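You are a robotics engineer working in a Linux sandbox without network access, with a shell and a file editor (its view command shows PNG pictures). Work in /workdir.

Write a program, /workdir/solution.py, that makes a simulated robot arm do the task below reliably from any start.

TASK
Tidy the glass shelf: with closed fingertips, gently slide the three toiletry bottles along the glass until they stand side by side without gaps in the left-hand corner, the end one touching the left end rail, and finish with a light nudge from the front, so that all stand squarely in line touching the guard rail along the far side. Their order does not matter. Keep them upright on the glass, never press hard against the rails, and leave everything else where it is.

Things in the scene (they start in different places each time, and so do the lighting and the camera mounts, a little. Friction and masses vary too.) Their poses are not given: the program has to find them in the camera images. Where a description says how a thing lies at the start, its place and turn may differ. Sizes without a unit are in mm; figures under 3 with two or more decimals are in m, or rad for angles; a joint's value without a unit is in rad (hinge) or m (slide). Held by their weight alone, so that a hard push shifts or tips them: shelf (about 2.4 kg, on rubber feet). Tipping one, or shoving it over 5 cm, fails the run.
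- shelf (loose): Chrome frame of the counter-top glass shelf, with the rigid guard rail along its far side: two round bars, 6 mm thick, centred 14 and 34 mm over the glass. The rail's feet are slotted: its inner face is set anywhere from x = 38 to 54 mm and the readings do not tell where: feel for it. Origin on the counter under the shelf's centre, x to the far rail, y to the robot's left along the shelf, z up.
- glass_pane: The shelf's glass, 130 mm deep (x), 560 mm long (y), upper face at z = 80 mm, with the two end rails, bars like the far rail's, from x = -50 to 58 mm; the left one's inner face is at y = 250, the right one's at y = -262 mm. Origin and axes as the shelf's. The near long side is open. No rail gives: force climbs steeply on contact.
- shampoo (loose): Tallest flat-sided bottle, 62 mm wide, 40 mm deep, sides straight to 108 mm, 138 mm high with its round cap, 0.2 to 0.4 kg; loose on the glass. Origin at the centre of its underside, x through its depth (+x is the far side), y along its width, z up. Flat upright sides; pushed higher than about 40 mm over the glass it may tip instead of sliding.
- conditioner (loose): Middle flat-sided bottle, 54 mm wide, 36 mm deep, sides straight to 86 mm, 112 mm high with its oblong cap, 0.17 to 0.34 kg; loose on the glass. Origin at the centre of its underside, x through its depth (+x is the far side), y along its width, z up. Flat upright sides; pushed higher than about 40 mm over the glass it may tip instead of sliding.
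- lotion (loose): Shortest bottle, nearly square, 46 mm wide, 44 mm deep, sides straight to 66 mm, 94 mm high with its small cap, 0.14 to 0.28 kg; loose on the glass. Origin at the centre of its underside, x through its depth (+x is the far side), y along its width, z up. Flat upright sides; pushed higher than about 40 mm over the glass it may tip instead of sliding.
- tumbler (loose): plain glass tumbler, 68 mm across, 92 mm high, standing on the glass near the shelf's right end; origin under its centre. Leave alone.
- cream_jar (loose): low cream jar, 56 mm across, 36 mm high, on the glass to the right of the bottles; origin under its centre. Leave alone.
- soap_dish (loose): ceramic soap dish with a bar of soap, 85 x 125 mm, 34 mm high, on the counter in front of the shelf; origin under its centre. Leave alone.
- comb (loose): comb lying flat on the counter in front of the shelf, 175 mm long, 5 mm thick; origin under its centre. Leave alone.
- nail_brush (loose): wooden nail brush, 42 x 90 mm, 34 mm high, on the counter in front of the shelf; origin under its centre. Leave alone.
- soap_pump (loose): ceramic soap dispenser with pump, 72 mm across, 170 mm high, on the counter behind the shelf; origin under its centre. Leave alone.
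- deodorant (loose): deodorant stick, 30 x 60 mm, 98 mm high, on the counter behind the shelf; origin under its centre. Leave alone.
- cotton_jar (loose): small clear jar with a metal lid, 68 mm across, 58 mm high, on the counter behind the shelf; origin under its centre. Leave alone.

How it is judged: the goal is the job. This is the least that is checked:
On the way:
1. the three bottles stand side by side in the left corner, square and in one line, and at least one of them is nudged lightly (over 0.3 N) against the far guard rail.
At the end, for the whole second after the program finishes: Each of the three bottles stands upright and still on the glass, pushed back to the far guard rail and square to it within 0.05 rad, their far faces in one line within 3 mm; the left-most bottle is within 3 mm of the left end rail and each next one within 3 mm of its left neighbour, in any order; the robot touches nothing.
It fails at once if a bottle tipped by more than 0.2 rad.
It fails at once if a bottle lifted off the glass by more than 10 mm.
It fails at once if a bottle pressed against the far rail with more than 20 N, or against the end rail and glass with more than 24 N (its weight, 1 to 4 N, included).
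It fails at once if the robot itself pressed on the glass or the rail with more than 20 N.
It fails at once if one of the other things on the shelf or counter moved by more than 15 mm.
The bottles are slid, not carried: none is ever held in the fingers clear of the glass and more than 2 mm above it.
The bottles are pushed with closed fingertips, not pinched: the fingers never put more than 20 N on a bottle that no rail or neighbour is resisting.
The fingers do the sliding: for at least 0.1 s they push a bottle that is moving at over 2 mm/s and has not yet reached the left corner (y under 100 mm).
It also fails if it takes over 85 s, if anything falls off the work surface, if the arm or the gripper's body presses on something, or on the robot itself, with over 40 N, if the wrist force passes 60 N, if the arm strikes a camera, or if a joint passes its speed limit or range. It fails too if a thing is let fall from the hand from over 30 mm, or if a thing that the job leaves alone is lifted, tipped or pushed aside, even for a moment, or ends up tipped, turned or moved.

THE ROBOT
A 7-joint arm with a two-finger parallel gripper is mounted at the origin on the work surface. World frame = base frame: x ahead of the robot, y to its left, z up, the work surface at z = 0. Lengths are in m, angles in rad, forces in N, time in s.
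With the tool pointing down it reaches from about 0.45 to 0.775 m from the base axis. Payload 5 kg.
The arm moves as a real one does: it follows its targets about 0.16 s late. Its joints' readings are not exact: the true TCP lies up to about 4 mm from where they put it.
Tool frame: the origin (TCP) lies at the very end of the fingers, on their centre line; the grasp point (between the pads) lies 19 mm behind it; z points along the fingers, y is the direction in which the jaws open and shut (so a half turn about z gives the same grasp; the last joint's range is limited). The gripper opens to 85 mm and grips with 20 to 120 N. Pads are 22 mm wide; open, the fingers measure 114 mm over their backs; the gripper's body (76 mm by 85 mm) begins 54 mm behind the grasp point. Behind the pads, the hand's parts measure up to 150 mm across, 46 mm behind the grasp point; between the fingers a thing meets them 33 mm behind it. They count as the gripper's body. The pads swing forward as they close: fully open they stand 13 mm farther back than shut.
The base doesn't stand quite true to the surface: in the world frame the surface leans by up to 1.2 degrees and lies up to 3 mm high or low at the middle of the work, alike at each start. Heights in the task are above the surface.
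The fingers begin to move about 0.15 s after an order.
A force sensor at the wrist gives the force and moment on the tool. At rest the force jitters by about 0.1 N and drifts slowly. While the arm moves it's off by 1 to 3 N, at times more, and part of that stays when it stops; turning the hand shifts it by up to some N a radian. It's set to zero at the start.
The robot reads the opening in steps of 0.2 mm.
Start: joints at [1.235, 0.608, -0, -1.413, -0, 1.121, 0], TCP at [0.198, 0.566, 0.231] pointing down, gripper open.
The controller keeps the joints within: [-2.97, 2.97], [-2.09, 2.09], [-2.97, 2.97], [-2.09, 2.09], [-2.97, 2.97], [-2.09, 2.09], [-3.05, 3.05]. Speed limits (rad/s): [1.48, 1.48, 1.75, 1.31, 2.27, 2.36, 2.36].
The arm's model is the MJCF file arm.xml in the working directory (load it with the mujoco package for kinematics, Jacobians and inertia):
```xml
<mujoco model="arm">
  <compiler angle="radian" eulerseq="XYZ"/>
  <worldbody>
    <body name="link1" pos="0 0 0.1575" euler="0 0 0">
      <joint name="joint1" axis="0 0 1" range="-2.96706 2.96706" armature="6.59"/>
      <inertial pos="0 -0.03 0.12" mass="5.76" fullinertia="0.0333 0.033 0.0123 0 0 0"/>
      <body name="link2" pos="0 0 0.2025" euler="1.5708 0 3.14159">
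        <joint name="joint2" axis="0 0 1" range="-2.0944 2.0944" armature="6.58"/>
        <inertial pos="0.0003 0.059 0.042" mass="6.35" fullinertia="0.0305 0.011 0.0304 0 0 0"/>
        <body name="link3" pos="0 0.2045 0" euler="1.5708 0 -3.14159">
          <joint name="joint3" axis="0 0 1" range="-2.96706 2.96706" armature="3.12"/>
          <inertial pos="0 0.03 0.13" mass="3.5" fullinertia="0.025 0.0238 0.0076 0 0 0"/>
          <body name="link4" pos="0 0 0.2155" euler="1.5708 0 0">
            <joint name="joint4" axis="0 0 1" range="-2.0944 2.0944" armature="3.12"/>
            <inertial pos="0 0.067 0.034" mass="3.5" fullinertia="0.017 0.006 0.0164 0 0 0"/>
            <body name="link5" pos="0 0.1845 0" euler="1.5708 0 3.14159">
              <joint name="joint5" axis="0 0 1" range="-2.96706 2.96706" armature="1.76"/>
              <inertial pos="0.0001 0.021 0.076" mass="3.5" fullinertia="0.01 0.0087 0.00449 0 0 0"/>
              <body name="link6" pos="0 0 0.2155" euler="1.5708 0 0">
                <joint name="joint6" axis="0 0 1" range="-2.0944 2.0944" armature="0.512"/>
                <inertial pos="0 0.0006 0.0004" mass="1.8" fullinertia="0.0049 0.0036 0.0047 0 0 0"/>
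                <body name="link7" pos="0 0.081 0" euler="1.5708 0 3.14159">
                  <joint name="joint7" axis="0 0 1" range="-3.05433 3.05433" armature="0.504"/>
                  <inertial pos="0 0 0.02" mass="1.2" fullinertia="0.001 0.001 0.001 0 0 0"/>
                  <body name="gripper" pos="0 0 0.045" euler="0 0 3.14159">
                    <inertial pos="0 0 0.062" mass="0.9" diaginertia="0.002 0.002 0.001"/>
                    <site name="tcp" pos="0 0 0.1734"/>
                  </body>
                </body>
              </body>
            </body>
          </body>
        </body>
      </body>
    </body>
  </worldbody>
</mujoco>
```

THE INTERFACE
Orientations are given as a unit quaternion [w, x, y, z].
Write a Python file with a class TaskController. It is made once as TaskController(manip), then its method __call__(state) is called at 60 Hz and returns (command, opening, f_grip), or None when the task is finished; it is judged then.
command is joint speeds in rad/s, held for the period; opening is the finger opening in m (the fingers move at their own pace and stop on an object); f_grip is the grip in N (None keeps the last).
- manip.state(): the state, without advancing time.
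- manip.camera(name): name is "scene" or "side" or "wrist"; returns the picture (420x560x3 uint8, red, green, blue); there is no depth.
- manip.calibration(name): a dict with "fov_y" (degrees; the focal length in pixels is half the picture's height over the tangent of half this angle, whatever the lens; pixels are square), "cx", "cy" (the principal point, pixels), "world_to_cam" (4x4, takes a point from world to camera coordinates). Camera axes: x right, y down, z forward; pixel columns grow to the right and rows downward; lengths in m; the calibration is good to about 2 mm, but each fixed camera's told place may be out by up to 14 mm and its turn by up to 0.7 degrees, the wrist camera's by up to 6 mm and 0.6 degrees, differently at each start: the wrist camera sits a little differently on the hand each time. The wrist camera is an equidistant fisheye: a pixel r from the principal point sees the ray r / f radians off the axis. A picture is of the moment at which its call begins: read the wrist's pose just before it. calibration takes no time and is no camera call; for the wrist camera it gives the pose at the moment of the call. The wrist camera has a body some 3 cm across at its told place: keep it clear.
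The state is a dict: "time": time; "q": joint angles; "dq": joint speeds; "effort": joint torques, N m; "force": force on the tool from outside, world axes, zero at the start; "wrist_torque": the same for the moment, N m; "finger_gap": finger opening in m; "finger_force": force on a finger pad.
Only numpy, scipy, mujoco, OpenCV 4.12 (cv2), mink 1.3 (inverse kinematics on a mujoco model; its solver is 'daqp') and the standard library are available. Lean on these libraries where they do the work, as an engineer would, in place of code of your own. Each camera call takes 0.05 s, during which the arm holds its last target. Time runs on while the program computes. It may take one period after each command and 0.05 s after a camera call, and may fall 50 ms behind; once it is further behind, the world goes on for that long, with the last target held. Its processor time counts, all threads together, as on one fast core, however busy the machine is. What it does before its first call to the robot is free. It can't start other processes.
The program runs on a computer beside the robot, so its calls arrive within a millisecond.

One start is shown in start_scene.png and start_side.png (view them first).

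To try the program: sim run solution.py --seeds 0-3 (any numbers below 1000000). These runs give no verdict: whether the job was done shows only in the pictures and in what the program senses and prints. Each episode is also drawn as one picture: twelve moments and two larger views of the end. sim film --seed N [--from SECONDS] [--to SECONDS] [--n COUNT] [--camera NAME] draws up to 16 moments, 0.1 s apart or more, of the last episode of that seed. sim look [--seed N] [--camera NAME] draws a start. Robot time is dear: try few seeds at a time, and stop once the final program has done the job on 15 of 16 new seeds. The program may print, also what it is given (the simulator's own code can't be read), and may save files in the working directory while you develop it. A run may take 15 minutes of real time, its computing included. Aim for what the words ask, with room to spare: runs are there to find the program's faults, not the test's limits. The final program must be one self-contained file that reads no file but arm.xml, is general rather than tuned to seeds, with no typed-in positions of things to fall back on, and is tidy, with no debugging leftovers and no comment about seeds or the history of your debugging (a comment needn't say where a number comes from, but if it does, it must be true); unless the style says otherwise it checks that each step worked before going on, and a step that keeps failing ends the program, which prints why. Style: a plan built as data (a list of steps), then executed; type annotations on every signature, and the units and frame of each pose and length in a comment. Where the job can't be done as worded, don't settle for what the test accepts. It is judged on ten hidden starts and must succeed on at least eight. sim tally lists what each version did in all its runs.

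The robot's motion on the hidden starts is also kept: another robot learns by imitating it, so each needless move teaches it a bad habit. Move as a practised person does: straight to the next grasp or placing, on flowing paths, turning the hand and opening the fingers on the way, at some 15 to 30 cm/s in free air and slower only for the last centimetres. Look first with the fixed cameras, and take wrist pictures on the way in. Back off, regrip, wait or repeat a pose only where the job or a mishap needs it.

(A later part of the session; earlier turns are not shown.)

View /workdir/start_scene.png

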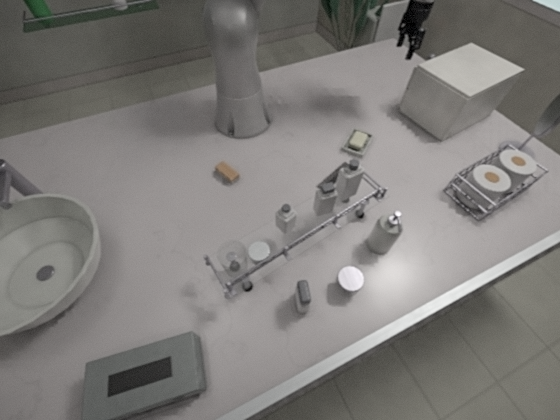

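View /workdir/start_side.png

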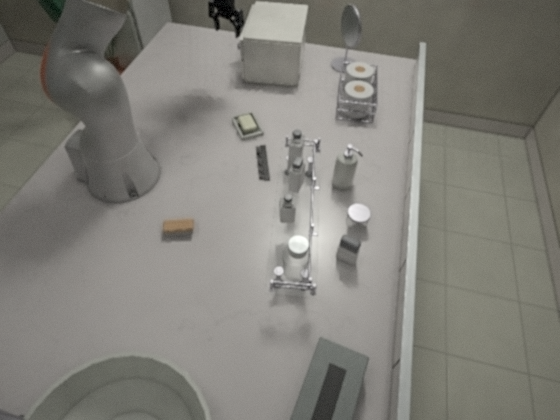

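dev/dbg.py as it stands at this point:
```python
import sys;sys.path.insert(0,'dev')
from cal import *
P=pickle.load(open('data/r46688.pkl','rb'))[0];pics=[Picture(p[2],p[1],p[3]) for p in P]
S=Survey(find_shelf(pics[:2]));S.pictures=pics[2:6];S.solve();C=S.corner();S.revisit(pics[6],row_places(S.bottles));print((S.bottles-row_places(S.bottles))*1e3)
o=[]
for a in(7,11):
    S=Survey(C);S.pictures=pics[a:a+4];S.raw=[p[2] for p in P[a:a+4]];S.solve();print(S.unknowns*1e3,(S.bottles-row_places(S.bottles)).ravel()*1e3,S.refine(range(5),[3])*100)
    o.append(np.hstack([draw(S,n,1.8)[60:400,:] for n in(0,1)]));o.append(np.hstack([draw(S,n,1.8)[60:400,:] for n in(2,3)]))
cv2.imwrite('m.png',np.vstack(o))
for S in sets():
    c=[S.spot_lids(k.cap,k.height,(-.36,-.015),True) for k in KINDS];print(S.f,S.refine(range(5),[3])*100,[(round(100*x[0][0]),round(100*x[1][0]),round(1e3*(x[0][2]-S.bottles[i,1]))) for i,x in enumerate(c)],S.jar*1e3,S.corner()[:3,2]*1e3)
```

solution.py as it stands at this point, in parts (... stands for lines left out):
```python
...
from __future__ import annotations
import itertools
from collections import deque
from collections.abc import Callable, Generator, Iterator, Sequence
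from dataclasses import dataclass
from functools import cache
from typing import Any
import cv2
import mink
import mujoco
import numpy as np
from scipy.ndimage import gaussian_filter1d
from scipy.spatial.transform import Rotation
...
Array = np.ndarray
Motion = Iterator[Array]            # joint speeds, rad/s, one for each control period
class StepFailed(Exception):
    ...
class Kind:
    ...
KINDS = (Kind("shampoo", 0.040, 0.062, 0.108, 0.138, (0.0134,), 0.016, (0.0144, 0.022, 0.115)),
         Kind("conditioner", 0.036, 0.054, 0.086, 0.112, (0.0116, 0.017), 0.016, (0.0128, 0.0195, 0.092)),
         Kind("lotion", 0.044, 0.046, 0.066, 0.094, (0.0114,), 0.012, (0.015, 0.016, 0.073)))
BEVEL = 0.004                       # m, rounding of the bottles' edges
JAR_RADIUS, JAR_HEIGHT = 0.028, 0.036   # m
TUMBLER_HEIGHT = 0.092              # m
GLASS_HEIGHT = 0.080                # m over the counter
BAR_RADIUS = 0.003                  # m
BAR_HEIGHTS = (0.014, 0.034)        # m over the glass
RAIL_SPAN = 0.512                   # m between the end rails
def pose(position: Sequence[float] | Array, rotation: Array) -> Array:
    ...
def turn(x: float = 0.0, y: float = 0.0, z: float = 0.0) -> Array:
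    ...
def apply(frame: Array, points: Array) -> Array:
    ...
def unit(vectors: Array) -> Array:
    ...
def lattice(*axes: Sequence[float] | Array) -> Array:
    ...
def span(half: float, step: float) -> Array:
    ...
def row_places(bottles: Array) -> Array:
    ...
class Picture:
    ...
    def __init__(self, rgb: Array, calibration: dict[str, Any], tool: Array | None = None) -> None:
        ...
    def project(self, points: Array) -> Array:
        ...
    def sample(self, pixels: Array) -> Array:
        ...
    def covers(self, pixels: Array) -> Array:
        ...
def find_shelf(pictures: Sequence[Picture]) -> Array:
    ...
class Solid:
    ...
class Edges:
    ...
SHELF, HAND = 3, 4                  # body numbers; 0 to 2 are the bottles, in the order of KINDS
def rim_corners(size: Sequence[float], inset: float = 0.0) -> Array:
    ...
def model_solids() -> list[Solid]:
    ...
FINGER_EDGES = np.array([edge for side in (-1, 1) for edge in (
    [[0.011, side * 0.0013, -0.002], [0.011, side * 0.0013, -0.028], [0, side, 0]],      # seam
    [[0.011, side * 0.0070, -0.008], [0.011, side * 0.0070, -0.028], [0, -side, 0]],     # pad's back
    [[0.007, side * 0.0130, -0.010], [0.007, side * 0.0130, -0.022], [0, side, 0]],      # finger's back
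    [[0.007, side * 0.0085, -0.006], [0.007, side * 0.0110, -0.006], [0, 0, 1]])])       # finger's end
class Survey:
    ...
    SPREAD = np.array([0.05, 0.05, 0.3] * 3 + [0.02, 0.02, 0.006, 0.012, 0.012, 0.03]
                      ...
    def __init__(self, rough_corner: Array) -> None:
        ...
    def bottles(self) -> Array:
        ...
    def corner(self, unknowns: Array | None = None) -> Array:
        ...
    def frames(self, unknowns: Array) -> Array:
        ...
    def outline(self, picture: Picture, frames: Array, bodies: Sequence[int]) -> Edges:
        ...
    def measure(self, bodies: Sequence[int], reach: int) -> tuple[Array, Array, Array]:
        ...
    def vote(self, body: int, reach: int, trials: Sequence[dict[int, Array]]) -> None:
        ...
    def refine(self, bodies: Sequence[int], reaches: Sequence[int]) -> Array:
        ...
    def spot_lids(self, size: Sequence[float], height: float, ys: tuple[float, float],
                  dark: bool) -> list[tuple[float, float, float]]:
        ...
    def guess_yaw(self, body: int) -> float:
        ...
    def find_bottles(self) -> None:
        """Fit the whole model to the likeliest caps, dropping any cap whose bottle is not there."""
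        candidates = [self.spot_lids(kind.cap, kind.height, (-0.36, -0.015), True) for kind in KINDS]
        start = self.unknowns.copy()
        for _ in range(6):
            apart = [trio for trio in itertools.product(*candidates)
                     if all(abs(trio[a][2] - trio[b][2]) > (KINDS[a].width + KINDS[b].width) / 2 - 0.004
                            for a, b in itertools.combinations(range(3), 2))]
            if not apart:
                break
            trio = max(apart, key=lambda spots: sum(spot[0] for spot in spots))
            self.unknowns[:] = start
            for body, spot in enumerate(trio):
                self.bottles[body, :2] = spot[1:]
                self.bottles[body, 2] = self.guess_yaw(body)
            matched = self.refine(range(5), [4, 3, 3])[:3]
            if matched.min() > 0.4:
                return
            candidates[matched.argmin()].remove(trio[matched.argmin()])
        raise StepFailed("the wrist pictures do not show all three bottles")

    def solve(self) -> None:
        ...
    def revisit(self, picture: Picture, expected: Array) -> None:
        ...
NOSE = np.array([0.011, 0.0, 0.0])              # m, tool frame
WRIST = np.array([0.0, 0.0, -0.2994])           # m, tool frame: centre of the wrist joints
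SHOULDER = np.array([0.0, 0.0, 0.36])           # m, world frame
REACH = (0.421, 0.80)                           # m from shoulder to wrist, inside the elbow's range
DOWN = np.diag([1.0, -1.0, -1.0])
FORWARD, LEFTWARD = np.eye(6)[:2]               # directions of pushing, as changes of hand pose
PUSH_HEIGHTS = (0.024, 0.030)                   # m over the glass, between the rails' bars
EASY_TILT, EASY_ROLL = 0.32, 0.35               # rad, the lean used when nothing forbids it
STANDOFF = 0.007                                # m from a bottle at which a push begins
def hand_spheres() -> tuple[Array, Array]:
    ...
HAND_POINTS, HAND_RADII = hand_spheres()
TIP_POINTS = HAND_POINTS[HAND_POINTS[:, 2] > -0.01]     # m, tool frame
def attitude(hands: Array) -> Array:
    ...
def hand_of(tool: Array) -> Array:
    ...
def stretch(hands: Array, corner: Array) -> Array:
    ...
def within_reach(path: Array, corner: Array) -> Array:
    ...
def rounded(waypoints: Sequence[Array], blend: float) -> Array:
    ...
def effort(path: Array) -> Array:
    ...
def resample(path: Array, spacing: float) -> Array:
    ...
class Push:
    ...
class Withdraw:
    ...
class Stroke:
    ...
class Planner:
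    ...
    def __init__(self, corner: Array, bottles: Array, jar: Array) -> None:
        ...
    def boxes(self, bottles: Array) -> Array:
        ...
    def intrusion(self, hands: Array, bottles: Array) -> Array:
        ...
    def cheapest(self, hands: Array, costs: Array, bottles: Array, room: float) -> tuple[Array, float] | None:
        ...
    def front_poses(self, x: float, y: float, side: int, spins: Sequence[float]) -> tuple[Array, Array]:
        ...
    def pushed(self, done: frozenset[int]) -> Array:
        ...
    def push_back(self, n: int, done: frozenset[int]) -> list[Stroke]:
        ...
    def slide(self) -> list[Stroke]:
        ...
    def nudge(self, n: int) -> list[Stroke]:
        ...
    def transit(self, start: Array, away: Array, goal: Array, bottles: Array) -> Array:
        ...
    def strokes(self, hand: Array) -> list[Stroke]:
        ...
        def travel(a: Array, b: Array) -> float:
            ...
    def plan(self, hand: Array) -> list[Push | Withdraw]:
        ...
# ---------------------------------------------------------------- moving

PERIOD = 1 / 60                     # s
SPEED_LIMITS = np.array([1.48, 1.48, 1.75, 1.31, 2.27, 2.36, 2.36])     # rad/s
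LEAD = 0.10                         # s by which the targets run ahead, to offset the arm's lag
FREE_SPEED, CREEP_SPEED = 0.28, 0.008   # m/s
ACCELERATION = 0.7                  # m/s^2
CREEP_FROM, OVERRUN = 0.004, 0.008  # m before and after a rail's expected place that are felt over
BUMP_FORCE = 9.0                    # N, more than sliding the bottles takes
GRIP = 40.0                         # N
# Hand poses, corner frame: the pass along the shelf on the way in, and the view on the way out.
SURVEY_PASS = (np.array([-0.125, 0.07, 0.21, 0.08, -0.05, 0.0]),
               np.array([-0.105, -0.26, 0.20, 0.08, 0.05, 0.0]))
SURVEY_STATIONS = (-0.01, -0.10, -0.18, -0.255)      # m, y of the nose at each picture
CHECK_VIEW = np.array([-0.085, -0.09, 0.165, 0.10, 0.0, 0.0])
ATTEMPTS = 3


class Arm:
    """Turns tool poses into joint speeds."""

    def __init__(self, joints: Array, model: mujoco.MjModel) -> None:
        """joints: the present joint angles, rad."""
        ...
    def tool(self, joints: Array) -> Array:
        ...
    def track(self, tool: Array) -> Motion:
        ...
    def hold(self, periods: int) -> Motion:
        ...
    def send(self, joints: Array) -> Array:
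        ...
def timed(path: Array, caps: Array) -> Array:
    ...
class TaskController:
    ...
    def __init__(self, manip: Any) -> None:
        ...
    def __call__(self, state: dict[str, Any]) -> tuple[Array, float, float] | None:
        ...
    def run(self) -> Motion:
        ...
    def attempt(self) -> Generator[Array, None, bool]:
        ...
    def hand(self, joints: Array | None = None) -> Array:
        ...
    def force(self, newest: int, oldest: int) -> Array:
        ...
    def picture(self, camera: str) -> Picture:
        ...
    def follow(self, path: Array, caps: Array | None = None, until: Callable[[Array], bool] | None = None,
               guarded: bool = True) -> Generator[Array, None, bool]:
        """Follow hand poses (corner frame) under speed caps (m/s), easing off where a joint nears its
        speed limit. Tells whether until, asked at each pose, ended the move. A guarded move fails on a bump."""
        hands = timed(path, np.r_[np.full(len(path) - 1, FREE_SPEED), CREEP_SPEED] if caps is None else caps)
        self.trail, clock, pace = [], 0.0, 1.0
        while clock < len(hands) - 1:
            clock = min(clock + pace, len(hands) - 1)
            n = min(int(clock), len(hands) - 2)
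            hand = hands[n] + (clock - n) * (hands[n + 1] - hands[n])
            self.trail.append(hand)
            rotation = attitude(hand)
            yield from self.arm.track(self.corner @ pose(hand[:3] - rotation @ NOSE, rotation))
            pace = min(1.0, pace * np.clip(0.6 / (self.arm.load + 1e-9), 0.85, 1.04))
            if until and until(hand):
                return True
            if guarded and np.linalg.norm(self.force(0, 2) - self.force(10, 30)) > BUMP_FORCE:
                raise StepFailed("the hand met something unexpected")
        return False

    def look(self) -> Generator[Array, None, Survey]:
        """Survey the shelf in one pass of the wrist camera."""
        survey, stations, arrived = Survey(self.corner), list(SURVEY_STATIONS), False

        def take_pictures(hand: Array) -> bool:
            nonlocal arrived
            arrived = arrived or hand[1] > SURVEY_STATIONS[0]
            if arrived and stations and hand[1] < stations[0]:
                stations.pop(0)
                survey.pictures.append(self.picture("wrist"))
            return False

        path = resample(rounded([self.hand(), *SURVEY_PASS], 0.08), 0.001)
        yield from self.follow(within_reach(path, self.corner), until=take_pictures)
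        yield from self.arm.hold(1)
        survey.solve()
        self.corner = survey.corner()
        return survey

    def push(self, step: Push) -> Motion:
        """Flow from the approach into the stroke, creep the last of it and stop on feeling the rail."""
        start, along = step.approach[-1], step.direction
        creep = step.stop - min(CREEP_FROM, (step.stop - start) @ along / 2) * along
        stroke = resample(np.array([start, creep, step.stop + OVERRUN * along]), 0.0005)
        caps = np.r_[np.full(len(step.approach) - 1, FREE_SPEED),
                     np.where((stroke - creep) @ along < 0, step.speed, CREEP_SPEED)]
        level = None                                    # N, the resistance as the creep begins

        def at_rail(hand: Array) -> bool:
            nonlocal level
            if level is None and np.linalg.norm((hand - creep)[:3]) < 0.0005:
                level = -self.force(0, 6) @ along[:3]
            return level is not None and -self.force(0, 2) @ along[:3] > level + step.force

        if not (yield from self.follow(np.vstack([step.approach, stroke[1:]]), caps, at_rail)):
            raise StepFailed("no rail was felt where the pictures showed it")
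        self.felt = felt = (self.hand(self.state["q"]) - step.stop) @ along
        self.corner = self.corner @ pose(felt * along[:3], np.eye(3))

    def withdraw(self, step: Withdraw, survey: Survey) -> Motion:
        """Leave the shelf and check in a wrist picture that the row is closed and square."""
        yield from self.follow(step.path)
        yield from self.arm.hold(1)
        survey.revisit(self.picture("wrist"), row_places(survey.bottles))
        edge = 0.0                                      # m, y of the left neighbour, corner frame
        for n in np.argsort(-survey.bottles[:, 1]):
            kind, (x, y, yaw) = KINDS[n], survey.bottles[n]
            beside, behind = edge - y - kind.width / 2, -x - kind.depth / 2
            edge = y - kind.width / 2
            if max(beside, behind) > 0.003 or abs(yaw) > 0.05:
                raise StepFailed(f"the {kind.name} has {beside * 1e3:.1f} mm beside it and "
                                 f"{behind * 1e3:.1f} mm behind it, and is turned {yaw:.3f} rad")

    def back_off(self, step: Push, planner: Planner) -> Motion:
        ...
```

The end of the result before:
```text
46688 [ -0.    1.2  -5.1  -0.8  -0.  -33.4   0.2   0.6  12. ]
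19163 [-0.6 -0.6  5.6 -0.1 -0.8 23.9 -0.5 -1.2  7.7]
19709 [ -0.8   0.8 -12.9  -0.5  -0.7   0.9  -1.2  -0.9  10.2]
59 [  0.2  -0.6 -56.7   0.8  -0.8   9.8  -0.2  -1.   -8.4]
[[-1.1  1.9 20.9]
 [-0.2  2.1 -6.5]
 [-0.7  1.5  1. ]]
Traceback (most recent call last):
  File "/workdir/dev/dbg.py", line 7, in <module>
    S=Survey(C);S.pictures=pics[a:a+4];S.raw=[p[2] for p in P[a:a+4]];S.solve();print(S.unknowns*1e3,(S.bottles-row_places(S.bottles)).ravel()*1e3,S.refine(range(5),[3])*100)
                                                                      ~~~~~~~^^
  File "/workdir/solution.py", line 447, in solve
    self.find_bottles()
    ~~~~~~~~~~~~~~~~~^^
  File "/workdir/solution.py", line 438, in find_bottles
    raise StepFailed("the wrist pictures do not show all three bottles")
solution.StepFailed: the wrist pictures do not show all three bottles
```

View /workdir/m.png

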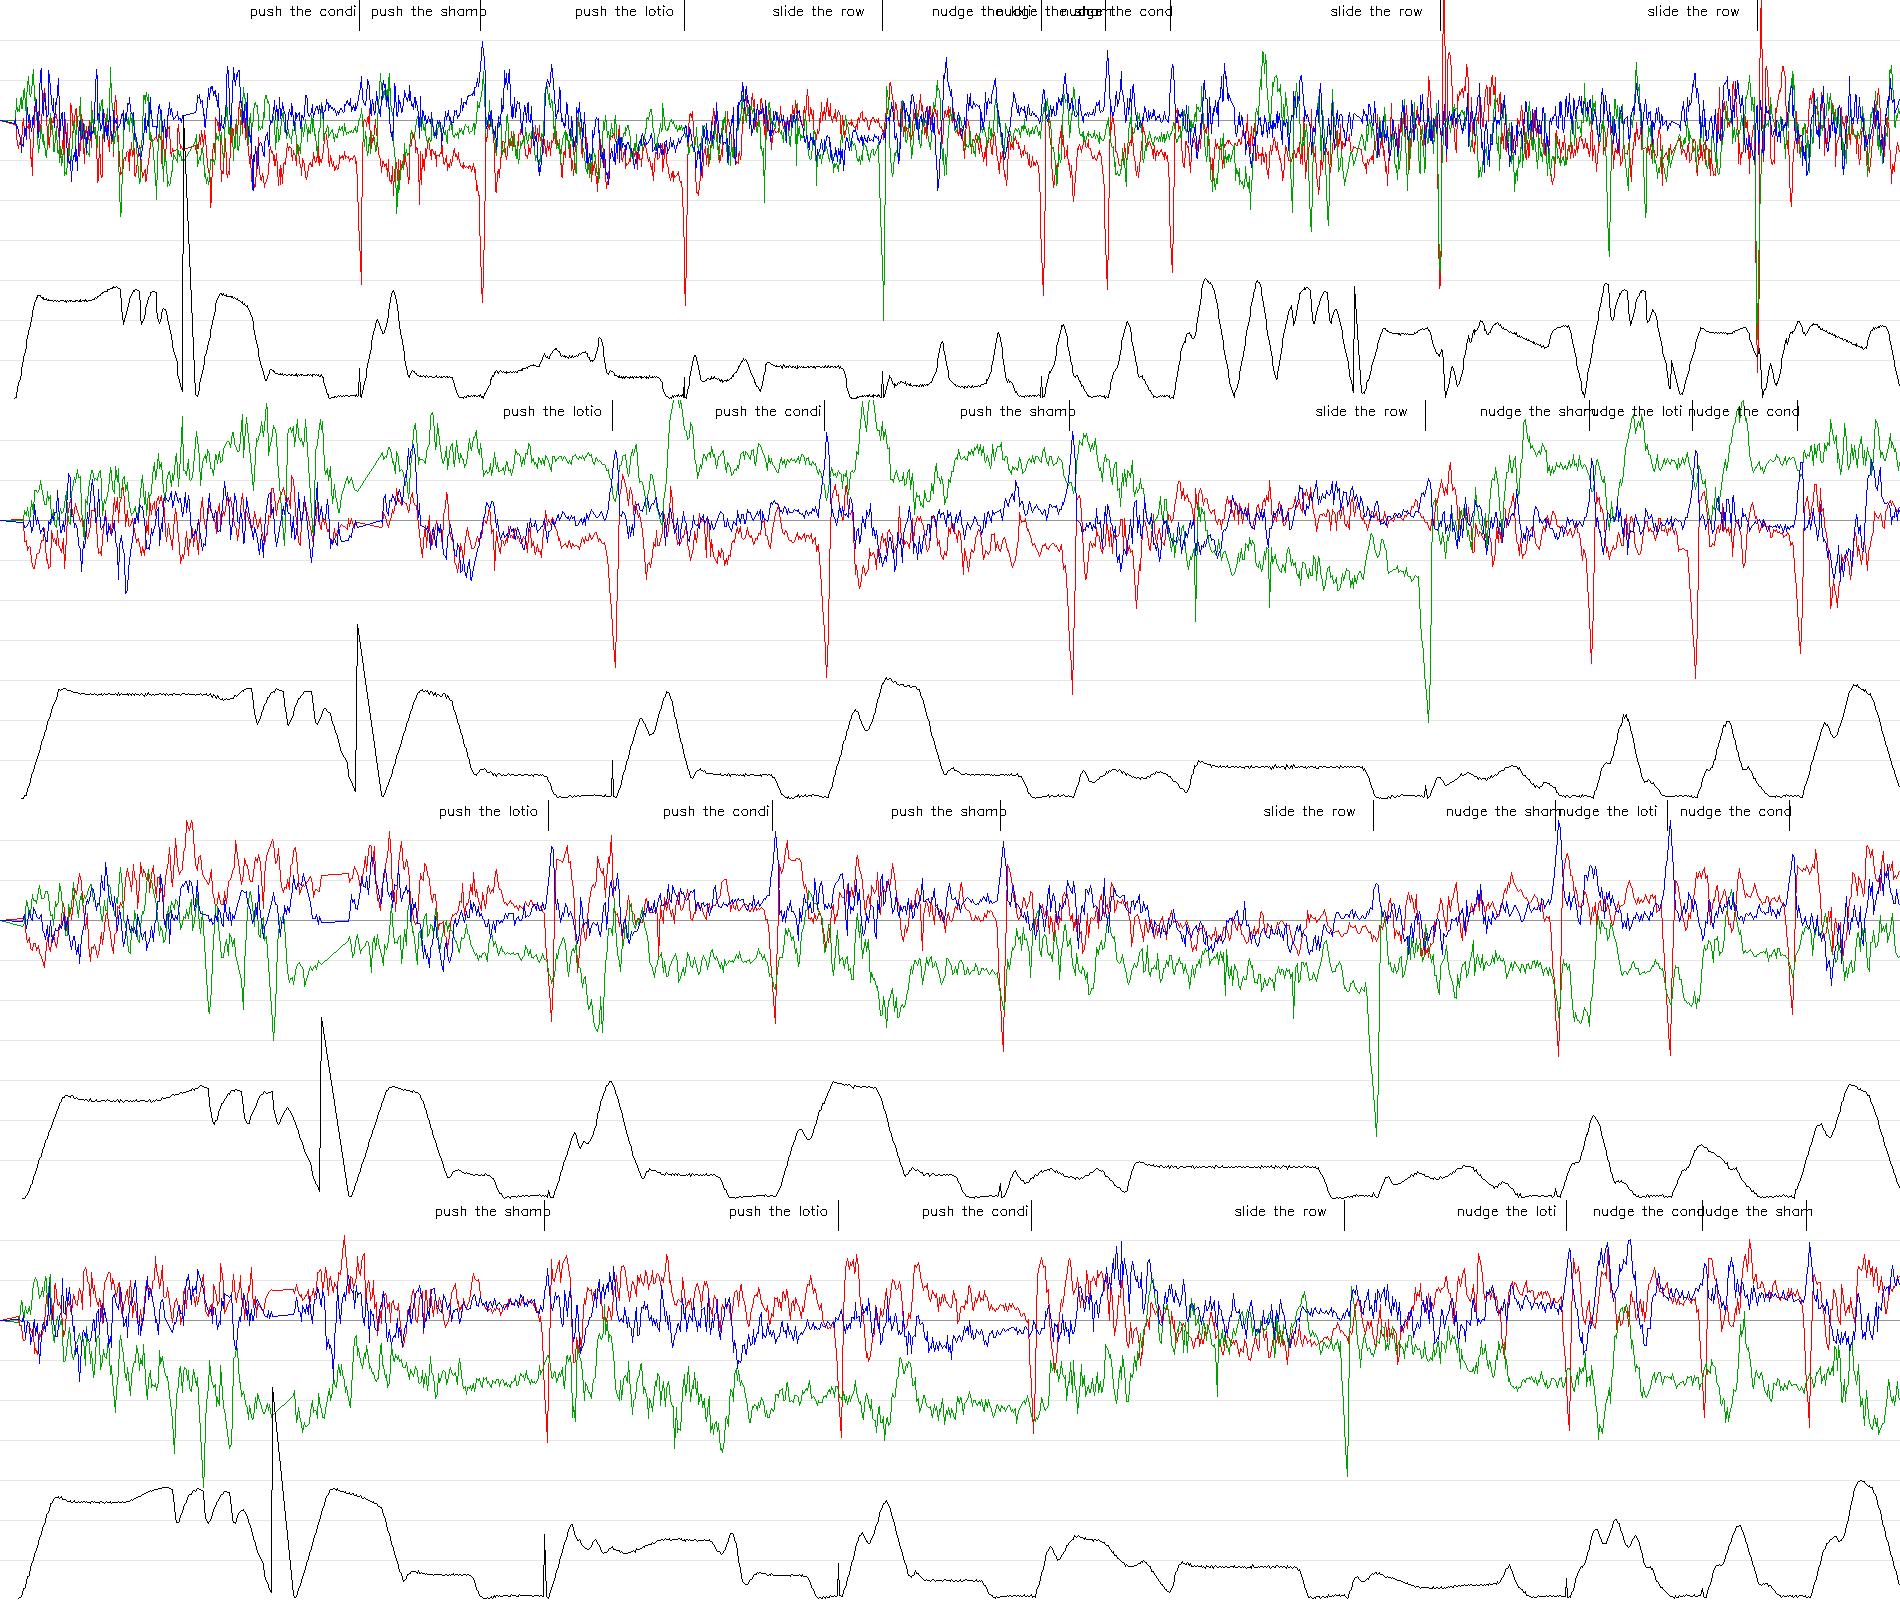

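```bash
cd /workdir; export OMP_NUM_THREADS=1; python - <<'E'
s=open('dev/dbg.py').read()
s=s.replace("S.solve();print(S.unknowns*1e3,","""S.find_bottles=lambda:S.bottles.__setitem__(slice(None),row_places(B));S.solve()
    for k in KINDS: print(np.array(S.spot_lids(k.cap,k.height,(-.36,-.015),True))[:4].ravel()*1e3)
    print(S.unknowns*1e3,""").replace("C=S.corner();","C=S.corner();B=S.bottles.copy();")
open('dev/dbg.py','w').write(s)
E
python dev/dbg.py
```

View /workdir/m.png

```text
[[-1.1  1.9 20.9]
 [-0.2  2.1 -6.5]
 [-0.7  1.5  1. ]]
[ 420.8  -22.5  -85.5  270.9  -30.  -103.5  231.   -31.5 -123.   162.6  -27.   -28.5]
[ 501.3  -19.5  -27.   473.7  -21.   -93.   415.9  -28.5 -127.5  141.5  -73.5 -358.5]
[ 435.5  -25.5 -129.   267.7  -75.  -333.   217.6  -18.   -36.   201.7  -24.   -87. ]
[ -20.   -85.     0.   -18.   -27.     0.   -22.  -139.     0.     0.7   -1.7   -0.2    3.     0.5   -0.4    0.4    4.    -0.8   -2.2   -1.7    1.6] [0. 0. 0. 0. 0. 0. 0. 0. 0.] [73.7 85.4 70.9 86.2 88.1]
[ 392.4  -22.5  -84.   238.   -30.  -108.   233.4  -33.  -123.   175.5  -28.5  -30. ]
[ 472.   -19.5  -25.5  439.9  -28.5 -129.   400.7  -19.5  -93.   159.5  -70.5 -360. ]
[ 392.6  -25.5 -129.   265.5  -75.  -337.5  219.6  -18.   -39.   217.3  -81.  -304.5]
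[ -20.   -85.     0.   -18.   -27.     0.   -22.  -139.     0.     1.6   -2.6   -2.5    0.3   -1.5   -1.8    0.6    4.2   -0.1   -2.1   -2.3   -0.1] [0. 0. 0. 0. 0. 0. 0. 0. 0.] [73.7 72.4 64.4 89.  89.4]
data/a0.pkl [72.1 77.2 78.5 76.8 91.2] [(41, 17, -2), (55, 26, 1), (46, 29, 1)] [ -66. -360.] [-18.    6.  999.8]
data/b0.pkl [72.4 77.6 79.7 86.7 93.8] [(56, 31, -1), (67, 45, 1), (60, 37, 3)] [ -84. -339.] [ -9.9  -3.6 999.9]
data/b1.pkl [62.2 79.2 74.9 88.3 91.9] [(43, 28, 1), (41, 35, 2), (50, 32, 0)] [ -34.5 -382.5] [  -1.1    0.8 1000. ]
data/b2.pkl [71.4 67.6 65.  85.9 90. ] [(54, 27, 0), (84, 38, 0), (51, 37, 1)] [ -30.  -340.5] [  -8.8   -0.  1000. ]
data/b3.pkl [64.7 76.9 75.9 87.9 93.8] [(30, 21, 62), (78, 42, 0), (61, 45, 2)] [ -78. -366.] [  -2.7    6.5 1000. ]
data/b4.pkl [51.1 69.9 74.3 90.8 91.2] [(24, 19, 167), (74, 28, 0), (61, 30, -1)] [ -31.5 -367.5] [  -1.6   -2.4 1000. ]
data/b5.pkl [81.2 84.5 90.6 80.3 86.2] [(62, 36, 1), (72, 45, 1), (30, 29, -33)] [ -97.5 -367.5] [-15.8   4.7 999.9]
data/b6.pkl [76.  66.9 77.8 77.5 87.5] [(28, 22, 64), (51, 41, 1), (59, 38, 1)] [ -85.5 -378. ] [  -4.5    8.2 1000. ]
data/b7.pkl [58.1 58.6 61.5 92.5 90.6] [(36, 35, 1), (61, 48, 3), (52, 25, 2)] [ -48.  -349.5] [   1.6    3.3 1000. ]
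data/r19163.pkl [64.9 80.8 76.1 89.7 92.5] [(43, 25, 1), (85, 40, 0), (61, 30, 0)] [ -42.  -400.5] [  -4.6    6.9 1000. ]
data/r19709.pkl [64.8 71.7 77.1 88.7 92.5] [(36, 18, 1), (75, 27, 0), (54, 36, 0)] [ -33.  -403.5] [  -6.1   -1.  1000. ]
data/r46688.pkl [70.4 71.9 67.1 87.7 88.1] [(54, 26, -1), (65, 36, 0), (59, 38, 0)] [ -37.5 -403.5] [-10.4  -0.4 999.9]
data/r59.pkl [62.6 70.2 83.2 82.1 87.5] [(49, 17, 0), (59, 29, 0), (49, 27, 1)] [ -30. -402.] [-14.2  -4.3 999.9]
```

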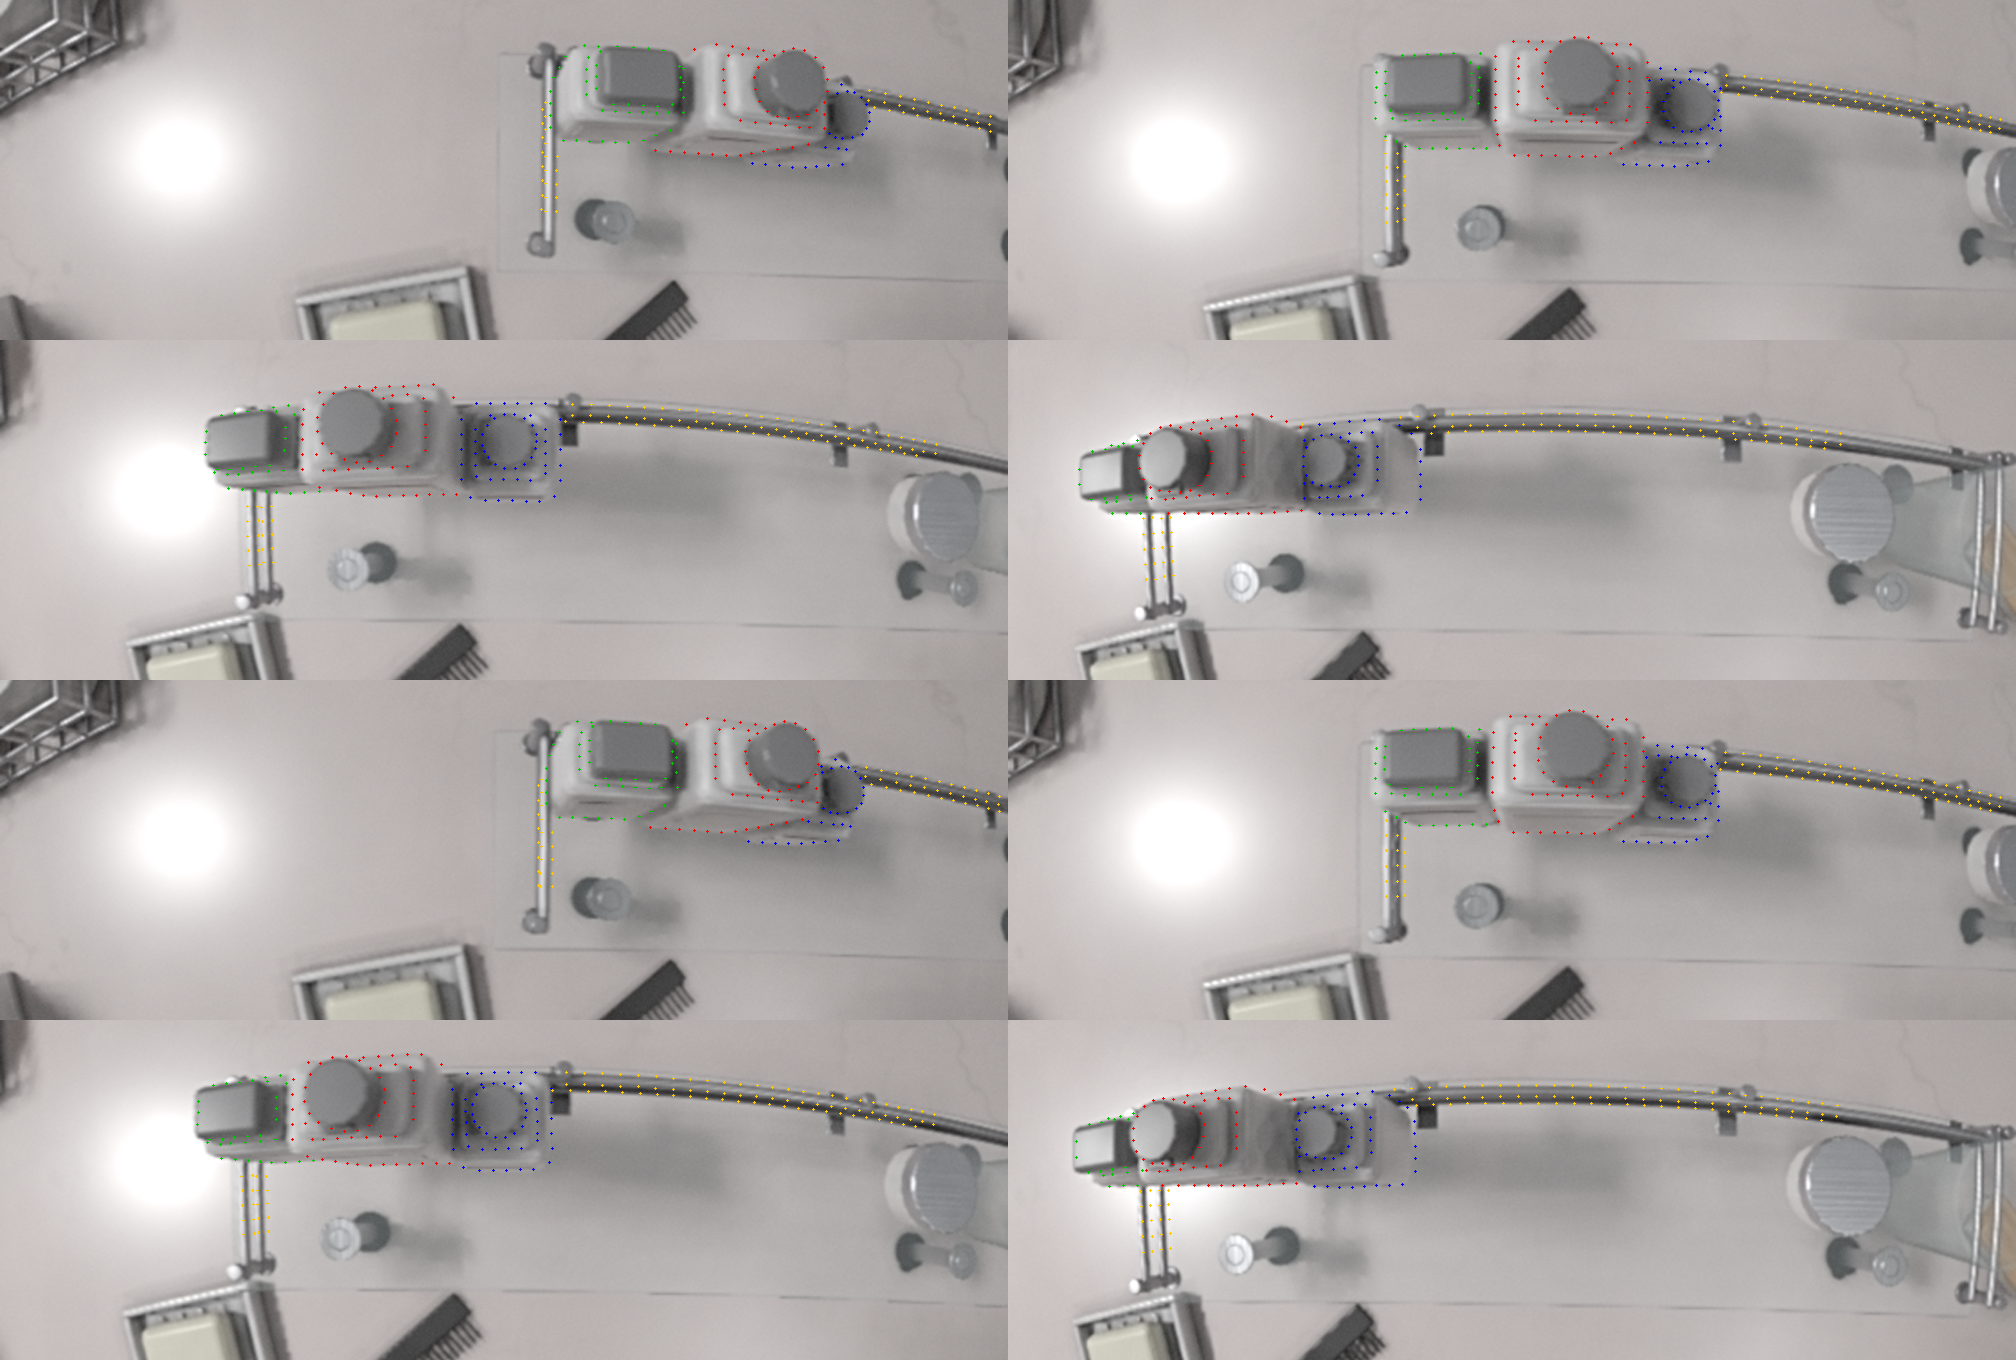

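```bash
cd /workdir; export OMP_NUM_THREADS=1; python - <<'E'
s=open('solution.py').read()
def rep(a,b,new):
    global s
    i=s.index(a);j=s.index(b,i) if b else len(s);s=s[:i]+new+s[j:]
def sub(a,b):
    global s
    assert a in s,a
    s=s.replace(a,b)
rep("        start = self.unknowns.copy()\n        for _ in range(6)","            matched = self.refine(range(5), [4, 3, 3])[:3]",'''        pairs = [(tall, short, (KINDS[tall].width + KINDS[short].width) / 2)
                 for tall, short in itertools.combinations(range(3), 2)]
        start = self.unknowns.copy()
        for _ in range(6):
            apart = [trio for trio in itertools.product(*candidates)
                     if all(abs(trio[tall][2] - trio[short][2]) > least - 0.012 for tall, short, least in pairs)]
            if not apart:
                break
            trio = max(apart, key=lambda spots: sum(spot[0] for spot in spots))
            self.unknowns[:] = start
            self.bottles[:, :2] = np.array(trio)[:, 1:]
            for tall, short, least in pairs:            # a cap in its neighbour's shadow seems too near it
                offset = self.bottles[short, 1] - self.bottles[tall, 1]
                self.bottles[short, 1] += np.sign(offset) * max(least - abs(offset), 0.0)
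            self.bottles[:, 2] = [self.guess_yaw(body) for body in range(3)]
''')
rep("CREEP_FROM, OVERRUN","BUMP_FORCE",'''FEEL_FROM, CREEP_FROM = 0.008, 0.0025   # m before a rail's expected place: start feeling, creep
SHORTFALL, OVERRUN = 0.0035, 0.008  # m before and after that place within which it must be felt
''')
rep("    def push(self","    def withdraw",'''    def push(self, step: Push) -> Motion:
        """Flow from the approach into the stroke, slow to a creep and stop on feeling the rail."""
        start, along = step.approach[-1], step.direction
        feel, creep = (step.stop - min(distance, 0.7 * (step.stop - start) @ along) * along
                       for distance in (FEEL_FROM, CREEP_FROM))
        stroke = resample(np.array([start, feel, step.stop + OVERRUN * along]), 0.0005)
        caps = np.r_[np.full(len(step.approach) - 1, FREE_SPEED),
                     np.clip(CREEP_SPEED + 4.0 * (creep - stroke) @ along, CREEP_SPEED, step.speed)]
        level = None                                    # N, the resistance as the feeling begins

        def at_rail(hand: Array) -> bool:
            nonlocal level
            if level is None:
                if np.linalg.norm((hand - feel)[:3]) < 0.0006:
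                    level = -self.force(0, 6) @ along[:3]
                return False
            # The sensor's offset settles as the arm slows, so the level may follow it a little.
            settled = np.clip(-self.force(8, 16) @ along[:3], level, level + 1.5)
            return bool(-self.force(0, 2) @ along[:3] > settled + step.force)

        if not (yield from self.follow(np.vstack([step.approach, stroke[1:]]), caps, at_rail)):
            raise StepFailed("no rail was felt where the pictures showed it")
        self.felt = felt = (self.hand(self.state["q"]) - step.stop) @ along
        if felt < -SHORTFALL:
            raise StepFailed(f"it stuck {-felt * 1e3:.1f} mm short of the rail")
        self.corner = self.corner @ pose(felt * along[:3], np.eye(3))

''')
sub("if max(beside, behind) > 0.003 or abs(yaw) > 0.05:","if max(beside, behind) > SEEN_GAP or abs(yaw) > SEEN_TURN:")
sub("ATTEMPTS = 3\n","SEEN_GAP, SEEN_TURN = 0.003, 0.10   # m, rad: the least that one wrist picture shows for certain\nATTEMPTS = 3\n")
sub("until=take_pictures)","until=take_pictures, guarded=False)")
open('solution.py','w').write(s)
s=open('dev/dbg.py').read()
s=s.replace("S.find_bottles=lambda:S.bottles.__setitem__(slice(None),row_places(B));","").split("for S in sets")[0]
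open('dev/dbg.py','w').write(s)
E
python dev/dbg.py | tail -5; cat solution.py dev/wrap.py > dev/run.py; for s in 2 21 53 1; do sim run dev/run.py --seeds $s-$s; done
```

```text
[ -20.1  -84.1   -6.5  -17.6  -26.1   -5.4  -22.4 -138.5  -24.7   -0.2   -1.7   -0.1    0.3   -7.9    1.9    0.5    4.3   -0.8    0.1   -2.3    3.3] [ -0.1   0.9  -6.5   0.4   0.9  -5.4  -0.4   0.5 -24.7] [78.1 90.9 67.6 85.8 88.8]
[ 406.2  -21.   -82.5  248.9  -28.5 -106.5  224.6  -28.5 -121.5  190.4  -31.5 -136.5]
[ 485.5  -19.5  -90.   464.1  -18.   -25.5  421.9  -27.  -127.5  159.1  -73.5 -357. ]
[ 431.4  -24.  -127.5  270.5  -73.5 -333.   229.8  -16.5  -40.5  213.8  -79.5 -300. ]
[ -19.9  -82.1   -3.3  -17.3  -24.1   -7.2  -22.7 -136.   -42.8   -0.1   -4.    -0.    -2.   -10.     1.2    0.6    4.4   -0.6    0.2   -2.4    2. ] [  0.1   2.9  -3.3   0.7   2.9  -7.2  -0.7   3.  -42.8] [82.1 83.2 61.8 88.2 88.8]
seed 2: ran (27.09 s, 0.34 s of it while the program computed)
  peaks (forces smoothed over 0.04 s; joint_speed as a share of its limit): {'wrist_N': 8.6, 'joint_speed': 0.68}
  printed:
    corner [525.3 153.9  80. ] yaw -0.14 lean [-10.5  -0.3] bottles [ -62.4 -171.5 -112.5  -81.9  -78.2  -24.4  -73.3 -268.1  272.7] jar [ -37.5 -402. ]
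      7.3 push the conditioner back  felt   1.3 F [-7.4  0.5  2.5] lean [ 11.5 -28.1   0. ] [ 12.6 -28.1   0. ]
     10.0 push the shampoo back to t felt  -0.1 F [-6.8  0.7  2.7] lean [  9.2 -40.1   0. ] [ 12.6 -36.1   0. ]
     14.5 push the lotion back to th felt  -0.8 F [-7.4 -0.6  0.2] lean [12.6 52.1  0. ] [13.8 44.1  0. ]
     18.6 slide the row into the cor felt   1.4 F [-0.2 -8.2 -1.5] lean [  0.   17.2 -90. ] [  0.   17.2 -90. ]
     21.9 nudge the lotion           felt   1.0 F [-6.1 -0.4  1.6] lean [ 13.8 -28.1   0. ] [ 13.8 -28.1   0. ]
     23.2 nudge the shampoo          felt   0.0 F [-5.7 -0.7  1.7] lean [ 13.8 -16.    0. ] [ 13.8 -16.    0. ]
     24.6 nudge the conditioner      felt   0.2 F [-5.6 -0.7  1.8] lean [14.9 -4.   0. ] [14.9 -4.   0. ]
    final err [ -0.1   2.1 -12.5  -0.9   1.8  33.7  -0.4   1.5 -39.9]
    Done: the bottles stand in a row in the corner.
    log 46688
seed 2 drawn, picture: /workdir/pics/film_30_2.png
1 run
seed 21: ran (27.31 s, 0.39 s of it while the program computed)
  peaks (forces smoothed over 0.04 s; joint_speed as a share of its limit): {'wrist_N': 8.76, 'joint_speed': 0.71}
  printed:
    corner [538.1  70.   79.9] yaw -0.14 lean [-14.4   7.6] bottles [ -72.5 -263.4  253.5  -75.5 -180.2  287.9  -72.   -63.6 -165. ] jar [ -28.5 -402. ]
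      7.1 push the shampoo back to t felt   0.5 F [-4.6 -1.  -0.1] lean [14.9 32.1  0. ] [14.9 32.1  0. ]
     10.1 push the conditioner back  felt   0.2 F [-4.6 -1.1  1.2] lean [10.3 44.1  0. ] [14.9 40.1  0. ]
     14.0 push the lotion back to th felt   0.5 F [-4.9 -1.1  1.2] lean [ 10.3 -32.1   0. ] [ 10.3 -32.1   0. ]
     19.2 slide the row into the cor felt  -0.9 F [-0.4 -7.2  3.7] lean [  0.   17.2 -90. ] [  0.   17.2 -90. ]
     21.1 nudge the shampoo          felt  -0.6 F [-4.4 -1.2  1.3] lean [12.6 36.1  0. ] [12.6 36.1  0. ]
     23.3 nudge the conditioner      felt  -0.2 F [-3.5 -1.6  1.6] lean [ 11.5 -12.    0. ] [ 11.5 -12.    0. ]
     24.8 nudge the lotion           felt   1.2 F [-4.3 -0.7  1.9] lean [ 13.8 -12.    0. ] [ 13.8 -12.    0. ]
    final err [ 0.6 -1.1 40.3  0.  -1.5 14.3 -0.2 -2.2 11.5]
    Done: the bottles stand in a row in the corner.
    log 15740
seed 21 drawn, picture: /workdir/pics/film_31_21.png
1 run
seed 53: ran (30.87 s, 0.52 s of it while the program computed)
  peaks (forces smoothed over 0.04 s; joint_speed as a share of its limit): {'wrist_N': 9.52, 'joint_speed': 0.71}
  printed:
    corner [528.9 308.2  78.8] yaw -0.03 lean [-1.5  2.3] bottles [ -61.3 -289.7  124.5  -71.7 -178.8 -102.2  -72.8  -82.5  149.3] jar [ -28.5 -400.5]
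      6.3 push the lotion back to th felt  -0.3 F [-1.6 -0.7  2.1] lean [17.2 -8.   0. ] [17.2 -8.   0. ]
      9.1 push the conditioner back  felt  -0.2 F [-1.6  0.8  1.4] lean [ 12.6 -20.1   0. ] [ 12.6 -20.1   0. ]
     11.8 push the shampoo back to t felt   0.1 F [-2.8 -0.1  1.2] lean [  9.2 -36.1   0. ] [ 12.6 -32.1   0. ]
     16.5 slide the row into the cor felt  -3.3 F [-0.9 -8.6  4.1] lean [  0.   17.2 -90. ] [  0.   17.2 -90. ]
     16.6 nudge the shampoo          felt   nan F [ -1.4 -11.9   5.8] lean [16.  0.  0.] [16.  0.  0.]
    Could not nudge the shampoo: the hand met something unexpected.
    corner [527.5 305.7  79.4] yaw -0.03 lean [-18.2   1.3] bottles [ -21.  -132.     7.   -18.   -73.6   -7.3  -22.4  -23.8  -30.6] jar [ -28.5 -399. ]
     23.3 slide the row into the cor felt  -0.7 F [-1.1 -6.7  1.4] lean [  0.   17.2 -90. ] [  0.   17.2 -90. ]
     25.6 nudge the shampoo          felt   1.2 F [-1.4 -0.5  2.4] lean [12.6  4.   0. ] [12.6  4.   0. ]
     27.0 nudge the conditioner      felt   0.3 F [-2.  -0.6  2.9] lean [17.2  8.   0. ] [17.2  8.   0. ]
     28.3 nudge the lotion           felt   0.1 F [-1.9 -0.7  3.1] lean [18.3 12.   0. ] [18.3 12.   0. ]
    final err [ 0.  -0.8  8.1 -0.1 -1.  27.6 -0.5 -1.  -1.6]
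    Done: the bottles stand in a row in the corner.
    log 13379
seed 53 drawn, picture: /workdir/pics/film_32_53.png
1 run
seed 1: ran (23.36 s, 0.39 s of it while the program computed)
  peaks (forces smoothed over 0.04 s; joint_speed as a share of its limit): {'wrist_N': 7.97, 'joint_speed': 0.64}
  printed:
    corner [670.1 321.2  81.7] yaw 0.15 lean [-1.6  2.2] bottles [ -62.8  -67.5   31.4  -53.3 -280.8  -94.   -64.9 -167.  -212.9] jar [ -37.5 -403.5]
      6.3 push the conditioner back  felt   0.6 F [-10.3  -0.2   1.2] lean [18.3 20.1  0. ] [18.3 20.1  0. ]
      9.0 push the lotion back to th felt   0.0 F [-8.5  0.4  0. ] lean [18.3 20.1  0. ] [18.3 20.1  0. ]
     11.5 push the shampoo back to t felt   0.3 F [-10.1  -2.2   1.8] lean [18.3 20.1  0. ] [18.3 20.1  0. ]
     16.2 slide the row into the cor felt   0.6 F [ 0.5 -6.9 -1.3] lean [  0.   17.2 -90. ] [  0.   17.2 -90. ]
     18.2 nudge the conditioner      felt  -0.0 F [-9.4 -1.2  0.5] lean [18.3 20.1  0. ] [18.3 20.1  0. ]
     19.5 nudge the lotion           felt  -0.0 F [-8.7 -0.7  0.2] lean [18.3 20.1  0. ] [18.3 20.1  0. ]
     20.8 nudge the shampoo          felt   0.1 F [-9.3 -1.1  0.4] lean [18.3 20.1  0. ] [18.3 20.1  0. ]
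    final err [-1.3 -0.3  9.3  0.3 -0.6 46.2 -0.7 -0.9 18.3]
    Done: the bottles stand in a row in the corner.
    log 89386
seed 1 drawn, picture: /workdir/pics/film_33_1.png
1 run
```

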